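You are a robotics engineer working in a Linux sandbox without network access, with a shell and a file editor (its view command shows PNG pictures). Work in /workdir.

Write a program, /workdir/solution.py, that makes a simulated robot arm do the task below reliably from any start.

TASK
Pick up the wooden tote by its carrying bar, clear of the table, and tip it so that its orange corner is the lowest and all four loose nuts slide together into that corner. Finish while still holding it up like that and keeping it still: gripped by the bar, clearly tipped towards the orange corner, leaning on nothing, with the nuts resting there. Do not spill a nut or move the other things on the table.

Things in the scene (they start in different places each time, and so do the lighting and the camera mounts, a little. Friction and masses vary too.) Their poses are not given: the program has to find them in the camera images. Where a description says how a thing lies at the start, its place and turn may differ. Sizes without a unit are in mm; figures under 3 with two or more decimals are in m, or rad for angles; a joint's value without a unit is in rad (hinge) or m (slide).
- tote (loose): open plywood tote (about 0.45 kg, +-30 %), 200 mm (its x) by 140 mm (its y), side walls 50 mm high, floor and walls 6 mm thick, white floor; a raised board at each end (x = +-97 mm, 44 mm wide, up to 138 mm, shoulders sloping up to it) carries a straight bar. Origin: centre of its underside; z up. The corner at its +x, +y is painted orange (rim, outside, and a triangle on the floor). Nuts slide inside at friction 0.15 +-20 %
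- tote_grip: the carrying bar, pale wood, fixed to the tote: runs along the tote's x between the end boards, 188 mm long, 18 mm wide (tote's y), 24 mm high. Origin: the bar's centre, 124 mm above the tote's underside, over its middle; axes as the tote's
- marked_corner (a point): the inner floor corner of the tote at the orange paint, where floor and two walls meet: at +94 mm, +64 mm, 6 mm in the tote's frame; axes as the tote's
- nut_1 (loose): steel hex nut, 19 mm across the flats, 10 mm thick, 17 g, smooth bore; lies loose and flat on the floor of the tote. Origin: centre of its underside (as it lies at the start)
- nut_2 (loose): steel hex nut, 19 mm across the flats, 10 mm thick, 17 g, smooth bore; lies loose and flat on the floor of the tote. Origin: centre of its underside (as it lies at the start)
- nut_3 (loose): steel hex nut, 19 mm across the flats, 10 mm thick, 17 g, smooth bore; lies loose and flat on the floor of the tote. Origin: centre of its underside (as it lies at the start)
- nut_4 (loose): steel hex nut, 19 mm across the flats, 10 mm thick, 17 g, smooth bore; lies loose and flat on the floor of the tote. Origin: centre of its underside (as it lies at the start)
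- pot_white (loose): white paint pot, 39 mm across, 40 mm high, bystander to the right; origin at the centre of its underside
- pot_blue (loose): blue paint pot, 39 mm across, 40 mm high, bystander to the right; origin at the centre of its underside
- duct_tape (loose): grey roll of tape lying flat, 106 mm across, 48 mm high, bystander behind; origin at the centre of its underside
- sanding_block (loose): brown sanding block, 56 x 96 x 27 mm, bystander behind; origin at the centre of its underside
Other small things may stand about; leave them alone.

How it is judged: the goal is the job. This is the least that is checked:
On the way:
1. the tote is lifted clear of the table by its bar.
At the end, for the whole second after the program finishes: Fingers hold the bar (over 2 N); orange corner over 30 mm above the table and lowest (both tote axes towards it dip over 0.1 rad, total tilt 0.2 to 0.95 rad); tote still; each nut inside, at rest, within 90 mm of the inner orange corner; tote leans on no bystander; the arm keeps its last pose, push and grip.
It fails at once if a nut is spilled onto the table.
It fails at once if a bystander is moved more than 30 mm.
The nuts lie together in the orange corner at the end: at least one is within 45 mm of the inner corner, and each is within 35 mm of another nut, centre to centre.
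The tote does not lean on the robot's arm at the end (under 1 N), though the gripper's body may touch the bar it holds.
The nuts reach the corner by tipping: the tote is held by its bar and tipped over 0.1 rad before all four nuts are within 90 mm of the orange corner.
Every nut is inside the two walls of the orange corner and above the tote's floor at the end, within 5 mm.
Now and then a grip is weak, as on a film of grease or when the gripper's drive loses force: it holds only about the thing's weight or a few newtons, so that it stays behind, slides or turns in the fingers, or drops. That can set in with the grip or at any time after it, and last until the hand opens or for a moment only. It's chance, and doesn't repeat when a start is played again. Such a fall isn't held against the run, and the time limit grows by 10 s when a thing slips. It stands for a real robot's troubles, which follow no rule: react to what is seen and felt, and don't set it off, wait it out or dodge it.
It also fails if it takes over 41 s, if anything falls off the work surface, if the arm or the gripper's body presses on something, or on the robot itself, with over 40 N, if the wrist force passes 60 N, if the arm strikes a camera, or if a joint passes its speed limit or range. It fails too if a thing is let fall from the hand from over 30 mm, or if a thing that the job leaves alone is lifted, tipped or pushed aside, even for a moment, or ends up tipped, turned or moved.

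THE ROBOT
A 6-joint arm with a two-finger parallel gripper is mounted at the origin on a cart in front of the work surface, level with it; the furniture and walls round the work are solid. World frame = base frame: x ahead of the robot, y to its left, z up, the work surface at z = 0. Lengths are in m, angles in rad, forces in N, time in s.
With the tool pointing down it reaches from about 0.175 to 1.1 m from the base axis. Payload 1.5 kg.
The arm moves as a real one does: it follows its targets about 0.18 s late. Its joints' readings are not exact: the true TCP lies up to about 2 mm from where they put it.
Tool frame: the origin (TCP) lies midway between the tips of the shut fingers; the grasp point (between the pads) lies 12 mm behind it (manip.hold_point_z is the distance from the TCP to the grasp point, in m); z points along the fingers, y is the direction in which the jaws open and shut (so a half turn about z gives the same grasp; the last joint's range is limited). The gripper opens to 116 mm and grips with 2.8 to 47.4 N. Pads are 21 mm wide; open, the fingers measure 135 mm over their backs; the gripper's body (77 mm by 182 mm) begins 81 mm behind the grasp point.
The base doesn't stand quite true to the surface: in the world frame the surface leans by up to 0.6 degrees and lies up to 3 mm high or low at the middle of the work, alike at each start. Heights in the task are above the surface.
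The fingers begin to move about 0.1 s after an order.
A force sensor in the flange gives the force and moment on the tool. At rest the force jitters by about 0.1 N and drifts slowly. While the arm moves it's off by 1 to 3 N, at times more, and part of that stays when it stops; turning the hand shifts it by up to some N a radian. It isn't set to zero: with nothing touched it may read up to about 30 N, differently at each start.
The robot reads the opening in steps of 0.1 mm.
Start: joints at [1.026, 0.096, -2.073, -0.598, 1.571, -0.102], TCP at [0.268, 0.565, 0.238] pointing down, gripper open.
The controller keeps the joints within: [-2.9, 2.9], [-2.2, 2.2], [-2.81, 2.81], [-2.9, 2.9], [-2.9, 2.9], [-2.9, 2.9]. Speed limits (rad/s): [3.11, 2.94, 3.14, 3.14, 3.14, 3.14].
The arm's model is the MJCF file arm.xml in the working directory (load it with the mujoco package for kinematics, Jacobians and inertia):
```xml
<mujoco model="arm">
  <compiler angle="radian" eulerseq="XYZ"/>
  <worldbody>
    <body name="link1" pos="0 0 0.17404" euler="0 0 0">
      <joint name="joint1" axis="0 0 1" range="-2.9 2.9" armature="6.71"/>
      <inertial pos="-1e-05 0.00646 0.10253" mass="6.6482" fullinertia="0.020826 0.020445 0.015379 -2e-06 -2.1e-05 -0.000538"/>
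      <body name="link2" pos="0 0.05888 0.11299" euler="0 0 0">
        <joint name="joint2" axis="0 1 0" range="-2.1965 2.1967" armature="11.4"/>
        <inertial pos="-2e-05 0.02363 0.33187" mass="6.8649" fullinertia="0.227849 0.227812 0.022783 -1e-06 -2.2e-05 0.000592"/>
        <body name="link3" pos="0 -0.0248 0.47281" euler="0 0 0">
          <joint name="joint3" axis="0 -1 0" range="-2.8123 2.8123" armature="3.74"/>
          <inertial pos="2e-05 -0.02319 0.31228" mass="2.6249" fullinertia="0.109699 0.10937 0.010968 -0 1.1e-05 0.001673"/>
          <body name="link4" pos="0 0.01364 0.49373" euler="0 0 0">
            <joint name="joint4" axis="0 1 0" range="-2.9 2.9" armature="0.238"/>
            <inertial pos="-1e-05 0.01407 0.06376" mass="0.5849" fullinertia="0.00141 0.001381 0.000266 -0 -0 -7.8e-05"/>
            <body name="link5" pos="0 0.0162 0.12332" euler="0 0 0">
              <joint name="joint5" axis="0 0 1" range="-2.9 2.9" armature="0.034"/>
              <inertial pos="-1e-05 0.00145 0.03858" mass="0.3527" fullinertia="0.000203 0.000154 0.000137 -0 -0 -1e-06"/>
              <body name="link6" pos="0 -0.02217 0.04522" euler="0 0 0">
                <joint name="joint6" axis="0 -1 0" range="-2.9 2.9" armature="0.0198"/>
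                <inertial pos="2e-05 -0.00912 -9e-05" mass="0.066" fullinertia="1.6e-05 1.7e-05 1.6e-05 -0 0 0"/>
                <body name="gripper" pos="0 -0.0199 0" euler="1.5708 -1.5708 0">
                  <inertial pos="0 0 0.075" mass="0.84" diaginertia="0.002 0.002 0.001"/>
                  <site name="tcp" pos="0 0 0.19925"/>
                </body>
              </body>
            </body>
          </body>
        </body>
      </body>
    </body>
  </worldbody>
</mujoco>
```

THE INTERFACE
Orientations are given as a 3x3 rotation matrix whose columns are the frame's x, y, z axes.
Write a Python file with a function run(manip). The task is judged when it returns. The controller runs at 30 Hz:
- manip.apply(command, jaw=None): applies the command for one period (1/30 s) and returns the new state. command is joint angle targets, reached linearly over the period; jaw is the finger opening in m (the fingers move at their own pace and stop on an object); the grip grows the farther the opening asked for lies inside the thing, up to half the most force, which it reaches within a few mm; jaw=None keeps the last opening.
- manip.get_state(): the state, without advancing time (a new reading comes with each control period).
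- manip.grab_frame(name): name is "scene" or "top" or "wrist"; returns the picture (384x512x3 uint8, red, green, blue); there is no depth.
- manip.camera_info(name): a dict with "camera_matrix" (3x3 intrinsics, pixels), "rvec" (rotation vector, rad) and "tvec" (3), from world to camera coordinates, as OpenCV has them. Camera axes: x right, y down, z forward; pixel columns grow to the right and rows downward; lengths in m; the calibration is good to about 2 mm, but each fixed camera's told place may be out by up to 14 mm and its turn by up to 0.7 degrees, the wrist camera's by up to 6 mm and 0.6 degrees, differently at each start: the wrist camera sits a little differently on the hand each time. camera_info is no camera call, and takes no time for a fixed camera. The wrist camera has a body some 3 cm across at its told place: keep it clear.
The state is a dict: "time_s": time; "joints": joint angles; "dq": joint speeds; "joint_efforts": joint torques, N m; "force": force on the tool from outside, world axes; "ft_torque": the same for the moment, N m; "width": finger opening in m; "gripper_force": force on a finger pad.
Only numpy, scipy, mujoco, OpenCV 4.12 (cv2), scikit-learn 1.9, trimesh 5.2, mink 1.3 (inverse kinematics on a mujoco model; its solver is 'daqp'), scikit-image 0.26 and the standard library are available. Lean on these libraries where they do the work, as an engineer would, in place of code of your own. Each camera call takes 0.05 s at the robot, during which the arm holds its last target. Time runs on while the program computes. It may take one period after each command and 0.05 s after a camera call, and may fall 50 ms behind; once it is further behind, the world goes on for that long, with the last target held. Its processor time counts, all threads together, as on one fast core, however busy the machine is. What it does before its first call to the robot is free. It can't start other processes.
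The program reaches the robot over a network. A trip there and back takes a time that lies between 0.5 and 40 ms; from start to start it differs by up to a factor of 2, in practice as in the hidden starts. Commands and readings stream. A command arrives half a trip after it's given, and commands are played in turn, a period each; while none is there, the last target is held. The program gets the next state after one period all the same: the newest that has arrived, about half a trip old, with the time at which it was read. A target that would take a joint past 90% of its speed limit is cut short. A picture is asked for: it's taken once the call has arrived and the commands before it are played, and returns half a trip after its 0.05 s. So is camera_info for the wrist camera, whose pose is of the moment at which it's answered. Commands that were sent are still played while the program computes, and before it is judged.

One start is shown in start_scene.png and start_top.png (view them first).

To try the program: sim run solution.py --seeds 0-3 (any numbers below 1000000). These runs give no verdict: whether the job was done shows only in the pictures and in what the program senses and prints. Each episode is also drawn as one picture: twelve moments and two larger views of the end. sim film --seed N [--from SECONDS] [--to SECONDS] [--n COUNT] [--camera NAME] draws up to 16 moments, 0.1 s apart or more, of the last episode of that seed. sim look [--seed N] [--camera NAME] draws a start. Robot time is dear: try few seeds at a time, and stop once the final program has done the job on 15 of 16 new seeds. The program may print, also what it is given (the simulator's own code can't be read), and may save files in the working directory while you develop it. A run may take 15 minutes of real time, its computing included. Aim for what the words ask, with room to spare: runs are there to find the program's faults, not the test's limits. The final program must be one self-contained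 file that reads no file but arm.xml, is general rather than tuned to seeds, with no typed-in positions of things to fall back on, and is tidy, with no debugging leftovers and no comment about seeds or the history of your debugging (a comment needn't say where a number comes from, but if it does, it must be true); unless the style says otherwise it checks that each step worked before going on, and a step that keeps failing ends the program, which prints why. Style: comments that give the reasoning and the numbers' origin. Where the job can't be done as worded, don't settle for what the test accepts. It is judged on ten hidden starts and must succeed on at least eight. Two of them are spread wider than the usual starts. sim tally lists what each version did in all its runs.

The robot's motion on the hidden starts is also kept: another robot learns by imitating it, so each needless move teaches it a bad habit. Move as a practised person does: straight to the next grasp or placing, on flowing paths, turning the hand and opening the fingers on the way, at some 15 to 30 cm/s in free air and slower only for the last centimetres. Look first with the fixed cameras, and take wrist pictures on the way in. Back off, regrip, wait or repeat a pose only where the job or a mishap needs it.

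View /workdir/start_scene.png

View /workdir/start_top.png

```bash
cd /workdir; ls -la; sim --help; sim run --help; sim look --help; sim film --help; nproc
```

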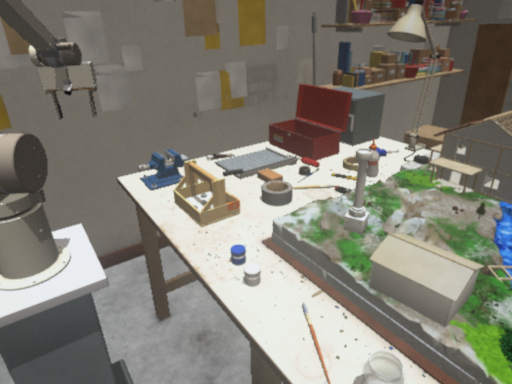

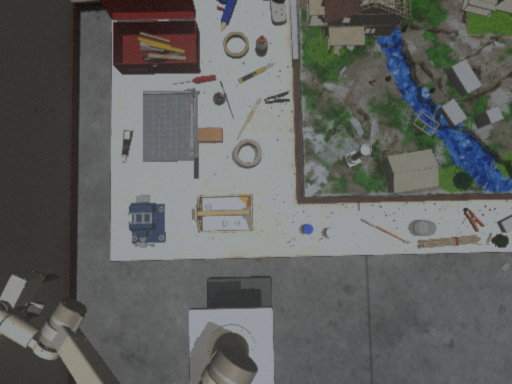

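```text
total 608
drwxr-xr-x  3 agent agent   4096 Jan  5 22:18 .
drwxr-xr-x 23 root  root    4096 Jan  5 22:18 ..
-rw-r--r--  1 agent agent   2090 Jan  1  1970 arm.xml
drwxr-xr-x  2 agent agent   4096 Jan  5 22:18 pics
-rw-r--r--  1 agent agent 300110 Jan  1  1970 start_scene.png
-rw-r--r--  1 agent agent 302106 Jan  1  1970 start_top.png
usage: sim [-h] {run,look,film,tally} ...

positional arguments:
  {run,look,film,tally}

options:
  -h, --help            show this help message and exit
usage: sim run [-h] [--seeds SEEDS] [--film] program

positional arguments:
  program

options:
  -h, --help     show this help message and exit
  --seeds SEEDS
  --film
usage: sim look [-h] [--seed SEED] [--camera CAMERA]

options:
  -h, --help       show this help message and exit
  --seed SEED
  --camera CAMERA
usage: sim film [-h] [--seed SEED] [--from START] [--to STOP] [--n N]
                [--camera CAMERA]

options:
  -h, --help       show this help message and exit
  --seed SEED
  --from START
  --to STOP
  --n N
  --camera CAMERA
4
```

```bash
cd /workdir; for s in 1 2 3; do sim look --seed $s --camera top; done; sim look --seed 1 --camera wrist;sim look --seed 1; ls pics; sim tally
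```

```text
picture: /workdir/pics/look_1.png
picture: /workdir/pics/look_2.png
picture: /workdir/pics/look_3.png
picture: /workdir/pics/look_4.png
picture: /workdir/pics/look_5.png
look_1.png
look_2.png
look_3.png
look_4.png
look_5.png
no runs yet
```

```bash
cd /workdir; python -c "
import cv2,numpy as np
a=[cv2.imread(f'pics/look_{i}.png') for i in range(1,6)]
print([x.shape for x in a])
a=[cv2.resize(x,(512,384)) for x in a]
a.append(a[0]*0)
cv2.imwrite('m.png',np.vstack([np.hstack(a[:3]),np.hstack(a[3:])]))"
mkdir -p data
cat > cap.py <<'E'
import numpy as np,pickle,time
def run(m):
    d={'s':m.get_state(),'h':m.hold_point_z}
    for c in ['top','scene','wrist']:
        d[c]=(m.grab_frame(c),m.camera_info(c))
    n='data/c_%d.pkl'%(time.time()*1000)
    pickle.dump(d,open(n,'wb'))
    print(n,d['s'],d['h'],[d[c][1] for c in ['top','scene','wrist']])
E
sim run cap.py --seeds 0; ls data
```

View /workdir/m.png

```text
[(384, 512, 3), (384, 512, 3), (384, 512, 3), (384, 512, 3), (384, 512, 3)]
seed 0: ran (1.48 s)
  peaks (forces smoothed over 0.04 s; joint_speed as a share of its limit): {'wrist_N': 0.02, 'joint_speed': 0.0}
  printed:
    data/c_1799187618621.pkl {'time_s': 0.0, 'joints': array([ 1.02548853,  0.0960066 , -2.07381382, -0.59747145,  1.57079793,
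           -0.102523  ]), 'dq': array([ 0.00039349, -0.00028854, -0.00094863, -0.00088246, -0.00081485,
           -0.00013409]), 'joint_efforts': array([ 1.12579364e-01, -2.83476484e+01,  2.08007239e+01, -2.37608879e+00,
            1.90870802e-03,  3.70649548e-03]), 'force': array([ 2.58680621,  4.63681579, -7.74529465]), 'ft_torque': array([ 0.10917277, -0.14495375, -0.04941011]), 'gripper_force': 0.0, 'width': 0.116051} 0.0115 [{'camera_matrix': array([[366.4704101 ,   0.        , 259.37196659],
           [  0.        , 366.4704101 , 194.29263481],
           [  0.        ,   0.        ,   1.        ]]), 'rvec': array([ 2.17421474, -2.18002148,  0.11078018]), 'tvec': array([-0.09748137,  0.61492991,  1.36082908])}, {'camera_matrix': array([[354.10065106,   0.        , 251.14042465],
           [  0.        , 354.10065106, 188.03774732],
           [  0.        ,   0.        ,   1.        ]]), 'rvec': array([ 1.95331929, -0.60130274,  0.33636055]), 'tvec': array([-0.55395519,  0.20238727,  0.93327732])}, {'camera_matrix': array([[300.90222095,   0.        , 250.99018335],
           [  0.        , 300.90222095, 193.04776197],
           [  0.        ,   0.        ,   1.        ]]), 'rvec': array([-2.83031554,  0.63586947,  0.07878496]), 'tvec': array([-0.01162914,  0.5747768 ,  0.57472956])}]
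1 run
c_1799187618621.pkl
```

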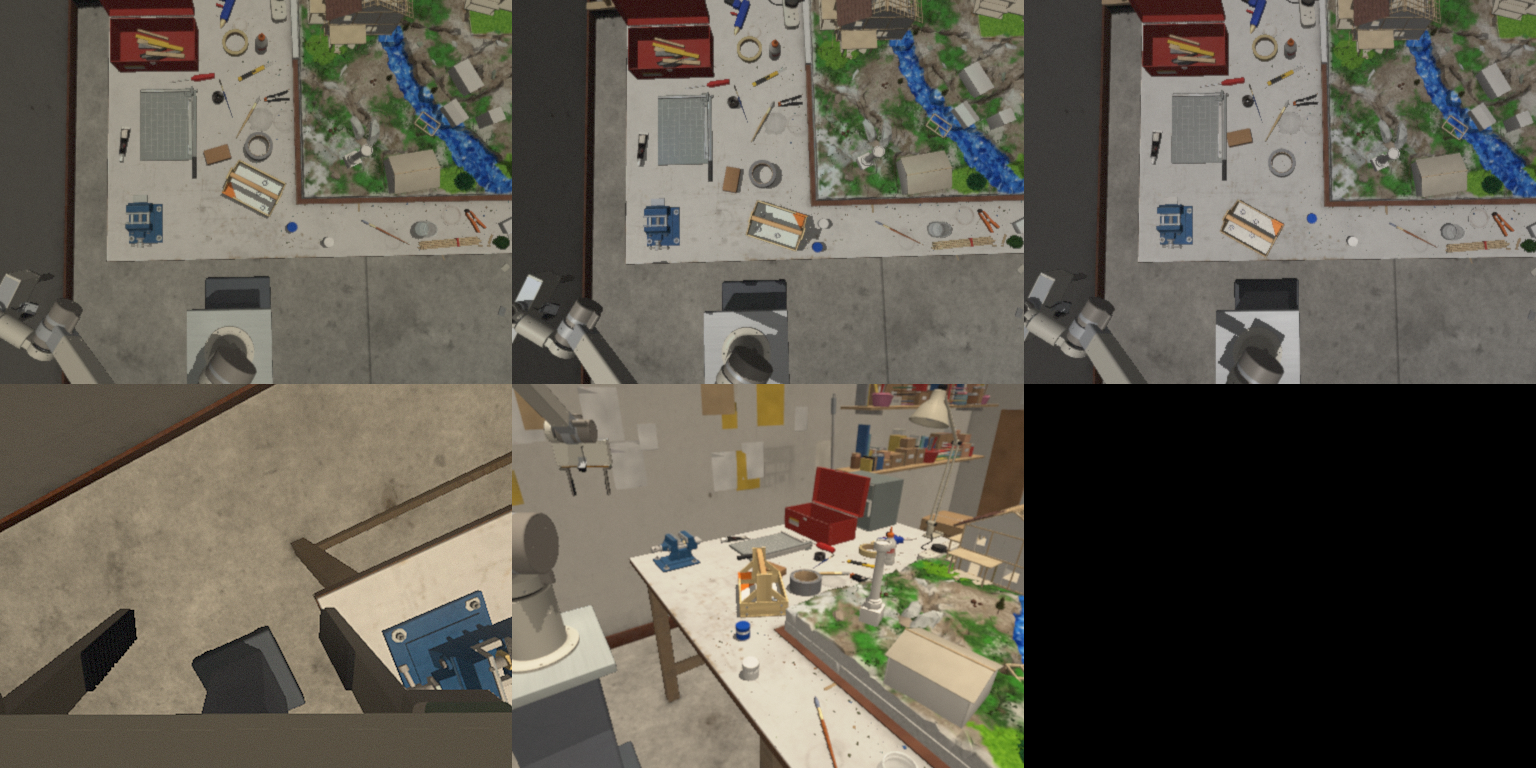

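```bash
cd /workdir; sed -i '$d' cap.py; sim run cap.py --seeds 1-11 | tail -1; cat > v.py <<'E'
import cv2,numpy as np,pickle,glob,mujoco
np.set_printoptions(precision=4,suppress=True)
D=[pickle.load(open(f,'rb')) for f in sorted(glob.glob('data/c_*'))]
t=[cv2.resize(d['top'][0][150:270,175:315],None,fx=3,fy=3,interpolation=cv2.INTER_CUBIC) for d in D]
cv2.imwrite('m.png',np.vstack([np.hstack(t[i:i+4]) for i in (0,4,8)])[...,::-1])
t=[cv2.resize(d['scene'][0][140:260,155:295],None,fx=3,fy=3,interpolation=cv2.INTER_CUBIC) for d in D]
cv2.imwrite('m2.png',np.vstack([np.hstack(t[i:i+4]) for i in (0,4,8)])[...,::-1])
m=mujoco.MjModel.from_xml_path('arm.xml');dd=mujoco.MjData(m)
for d in D[:4]:
    dd.qpos[:]=d['s']['joints'];mujoco.mj_forward(m,dd);R=dd.site_xmat[0].reshape(3,3);p=dd.site_xpos[0]
    for c in ['top','scene','wrist']:
        i=d[c][1];Rc=cv2.Rodrigues(i['rvec'])[0];pc=-Rc.T@i['tvec'];print(c,pc)
    print(R.T@(pc-p));print(R.T@Rc.T)
print(R,p)
E
python v.py
```

View /workdir/m.png

View /workdir/m2.png

```text
11 run
top [ 0.4845 -0.0879  1.4131]
scene [ 0.0672 -0.9386  0.5774]
wrist [0.3089 0.6253 0.4177]
[ 0.0725  0.0111 -0.1801]
[[ 0.0008 -0.9703 -0.2417]
 [ 1.      0.0008  0.0002]
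 [ 0.     -0.2417  0.9703]]
top [ 0.4819 -0.1068  1.4335]
scene [ 0.0721 -0.9189  0.5828]
wrist [0.3089 0.6253 0.4177]
[ 0.0725  0.0112 -0.1801]
[[ 0.0008 -0.9703 -0.2417]
 [ 1.      0.0008  0.0002]
 [ 0.     -0.2417  0.9703]]
top [ 0.4745 -0.0957  1.4023]
scene [ 0.0868 -0.9179  0.5724]
wrist [0.3089 0.6253 0.4177]
[ 0.0725  0.0112 -0.1801]
[[ 0.0008 -0.9703 -0.2417]
 [ 1.      0.0008  0.0002]
 [ 0.     -0.2417  0.9703]]
top [ 0.4676 -0.1068  1.4402]
scene [ 0.06   -0.9324  0.578 ]
wrist [0.3089 0.6253 0.4177]
[ 0.0725  0.0112 -0.1801]
[[ 0.0008 -0.9703 -0.2417]
 [ 1.      0.0008  0.0002]
 [ 0.     -0.2417  0.9703]]
[[ 0.4285  0.9036 -0.0008]
 [ 0.9036 -0.4285 -0.0013]
 [-0.0016 -0.0002 -1.    ]] [0.2676 0.5643 0.2377]
```

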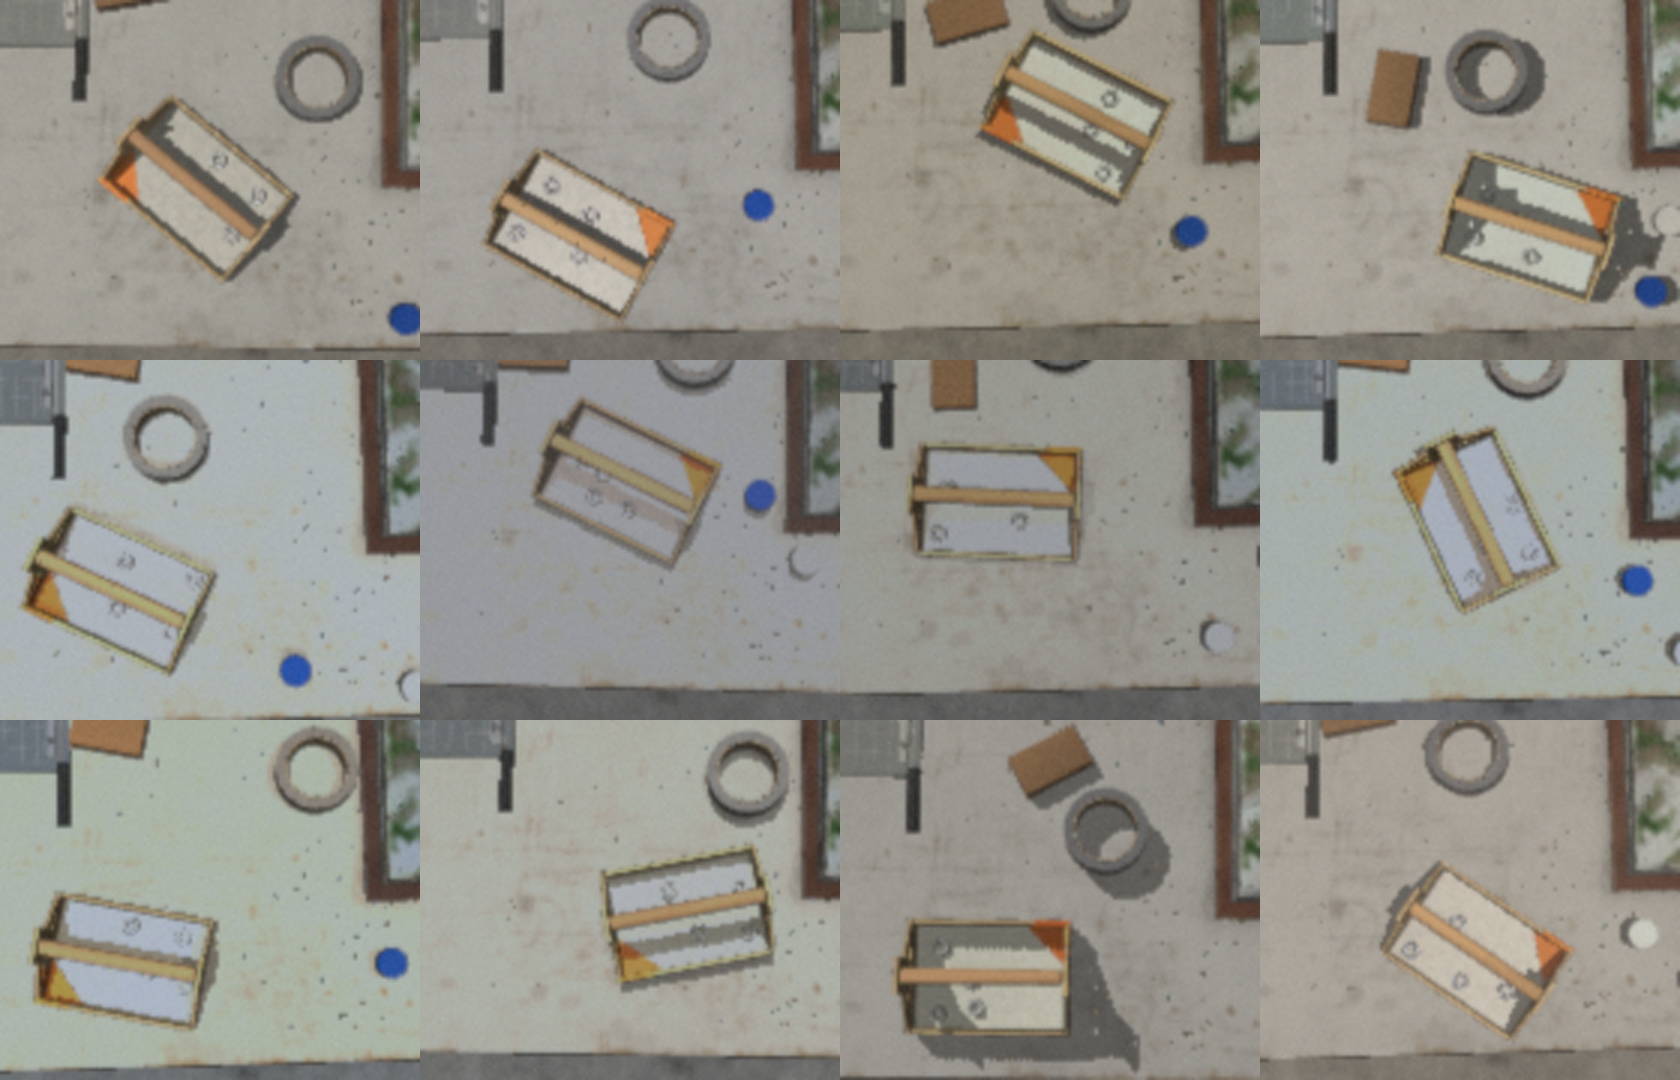

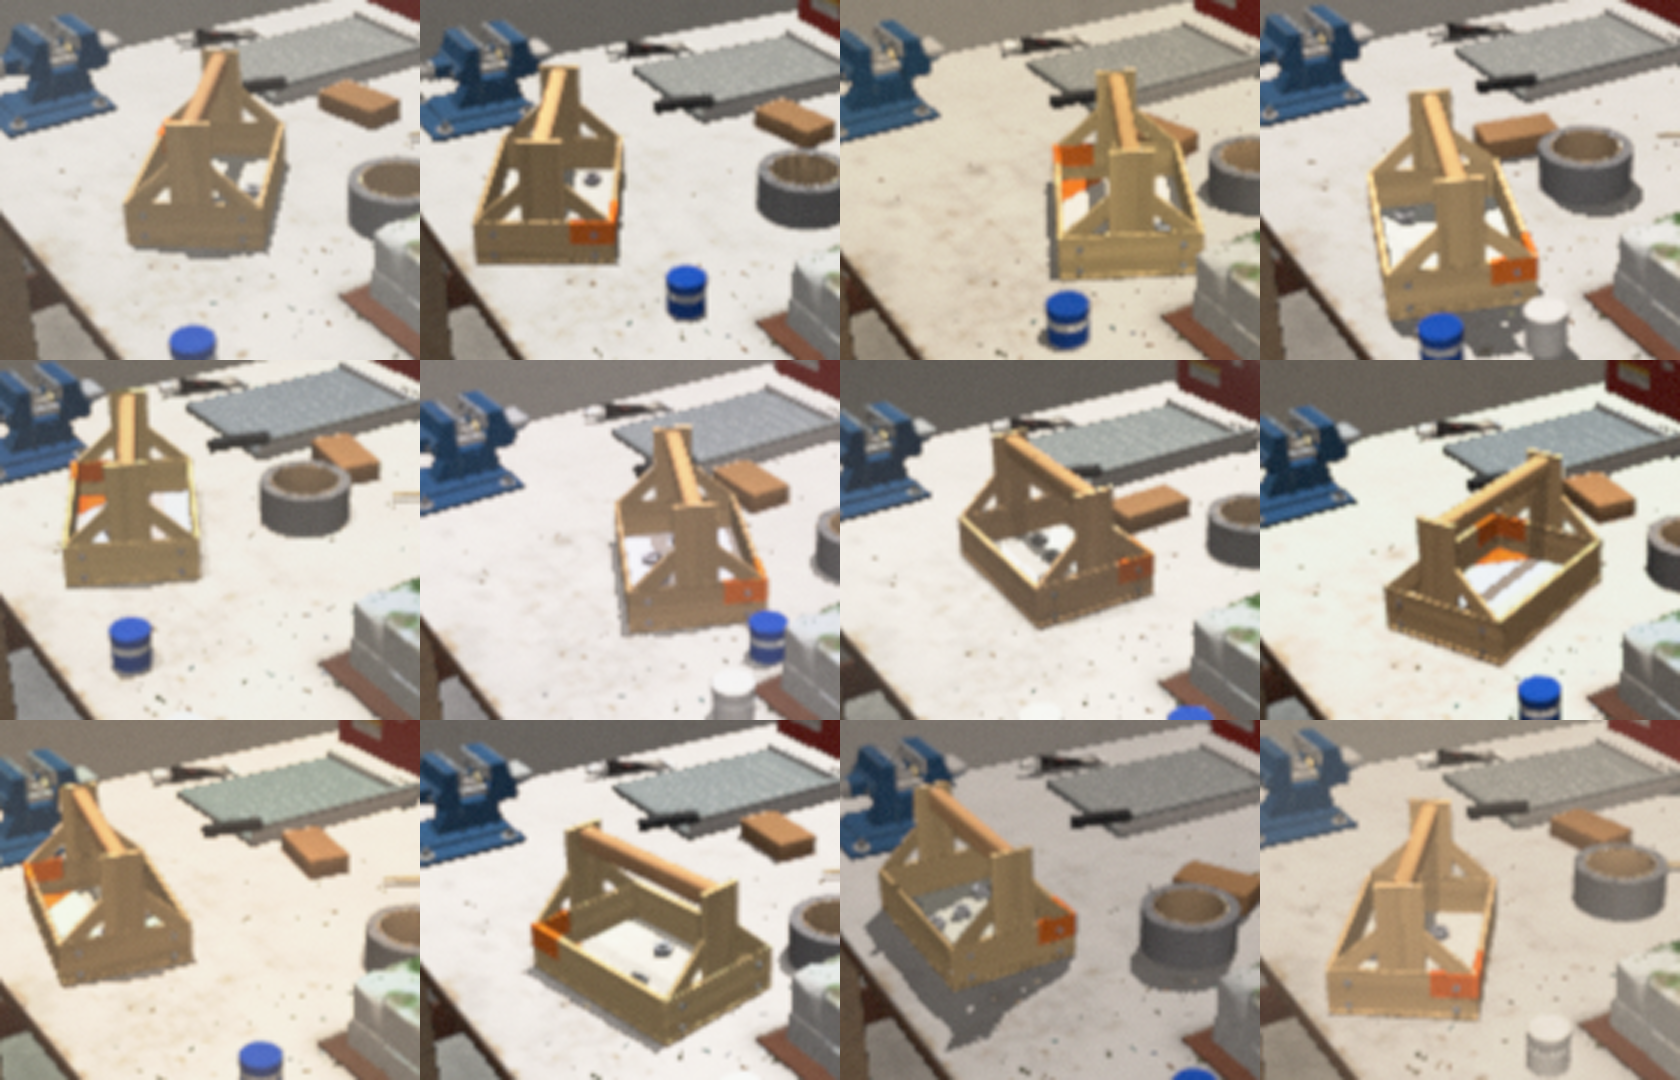

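```bash
cd /workdir; cat > v2.py <<'E'
import cv2,numpy as np,pickle,glob,mujoco
D=[pickle.load(open(f,'rb')) for f in sorted(glob.glob('data/c_*'))]
m=mujoco.MjModel.from_xml_path('arm.xml');dd=mujoco.MjData(m)
t=[]
for d in D:
    dd.qpos[:]=d['s']['joints'];mujoco.mj_forward(m,dd);R=dd.site_xmat[0].reshape(3,3);p=dd.site_xpos[0]
    im,i=d['wrist'];im=cv2.resize(im,None,fx=2,fy=2)
    P=np.array([[x,y,z] for x in(-.0105,.0105) for y in (-.058,.058) for z in (0,)])@R.T+p
    for u in cv2.projectPoints(P,i['rvec'],i['tvec'],i['camera_matrix'],None)[0][:,0]: cv2.circle(im,tuple(int(a*2+1) for a in u),2,(255,0,0),-1)
    print(i['camera_matrix'][[0,0,1],[0,2,2]])
    t.append(im[400:680,130:830])
cv2.imwrite('m.png',np.vstack([np.hstack(t[i:i+3]) for i in (0,3,6,9)])[...,::-1])
E
python v2.py
```

View /workdir/m.png

```text
[300.90222095 250.99018335 193.04776197]
[300.90222095 250.99018335 193.04776197]
[300.90222095 250.99018335 193.04776197]
[300.90222095 250.99018335 193.04776197]
[300.90222095 250.99018335 193.04776197]
[300.90222095 250.99018335 193.04776197]
[300.90222095 250.99018335 193.04776197]
[300.90222095 250.99018335 193.04776197]
[300.90222095 250.99018335 193.04776197]
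[300.90222095 250.99018335 193.04776197]
[300.90222095 250.99018335 193.04776197]
[300.90222095 250.99018335 193.04776197]
```

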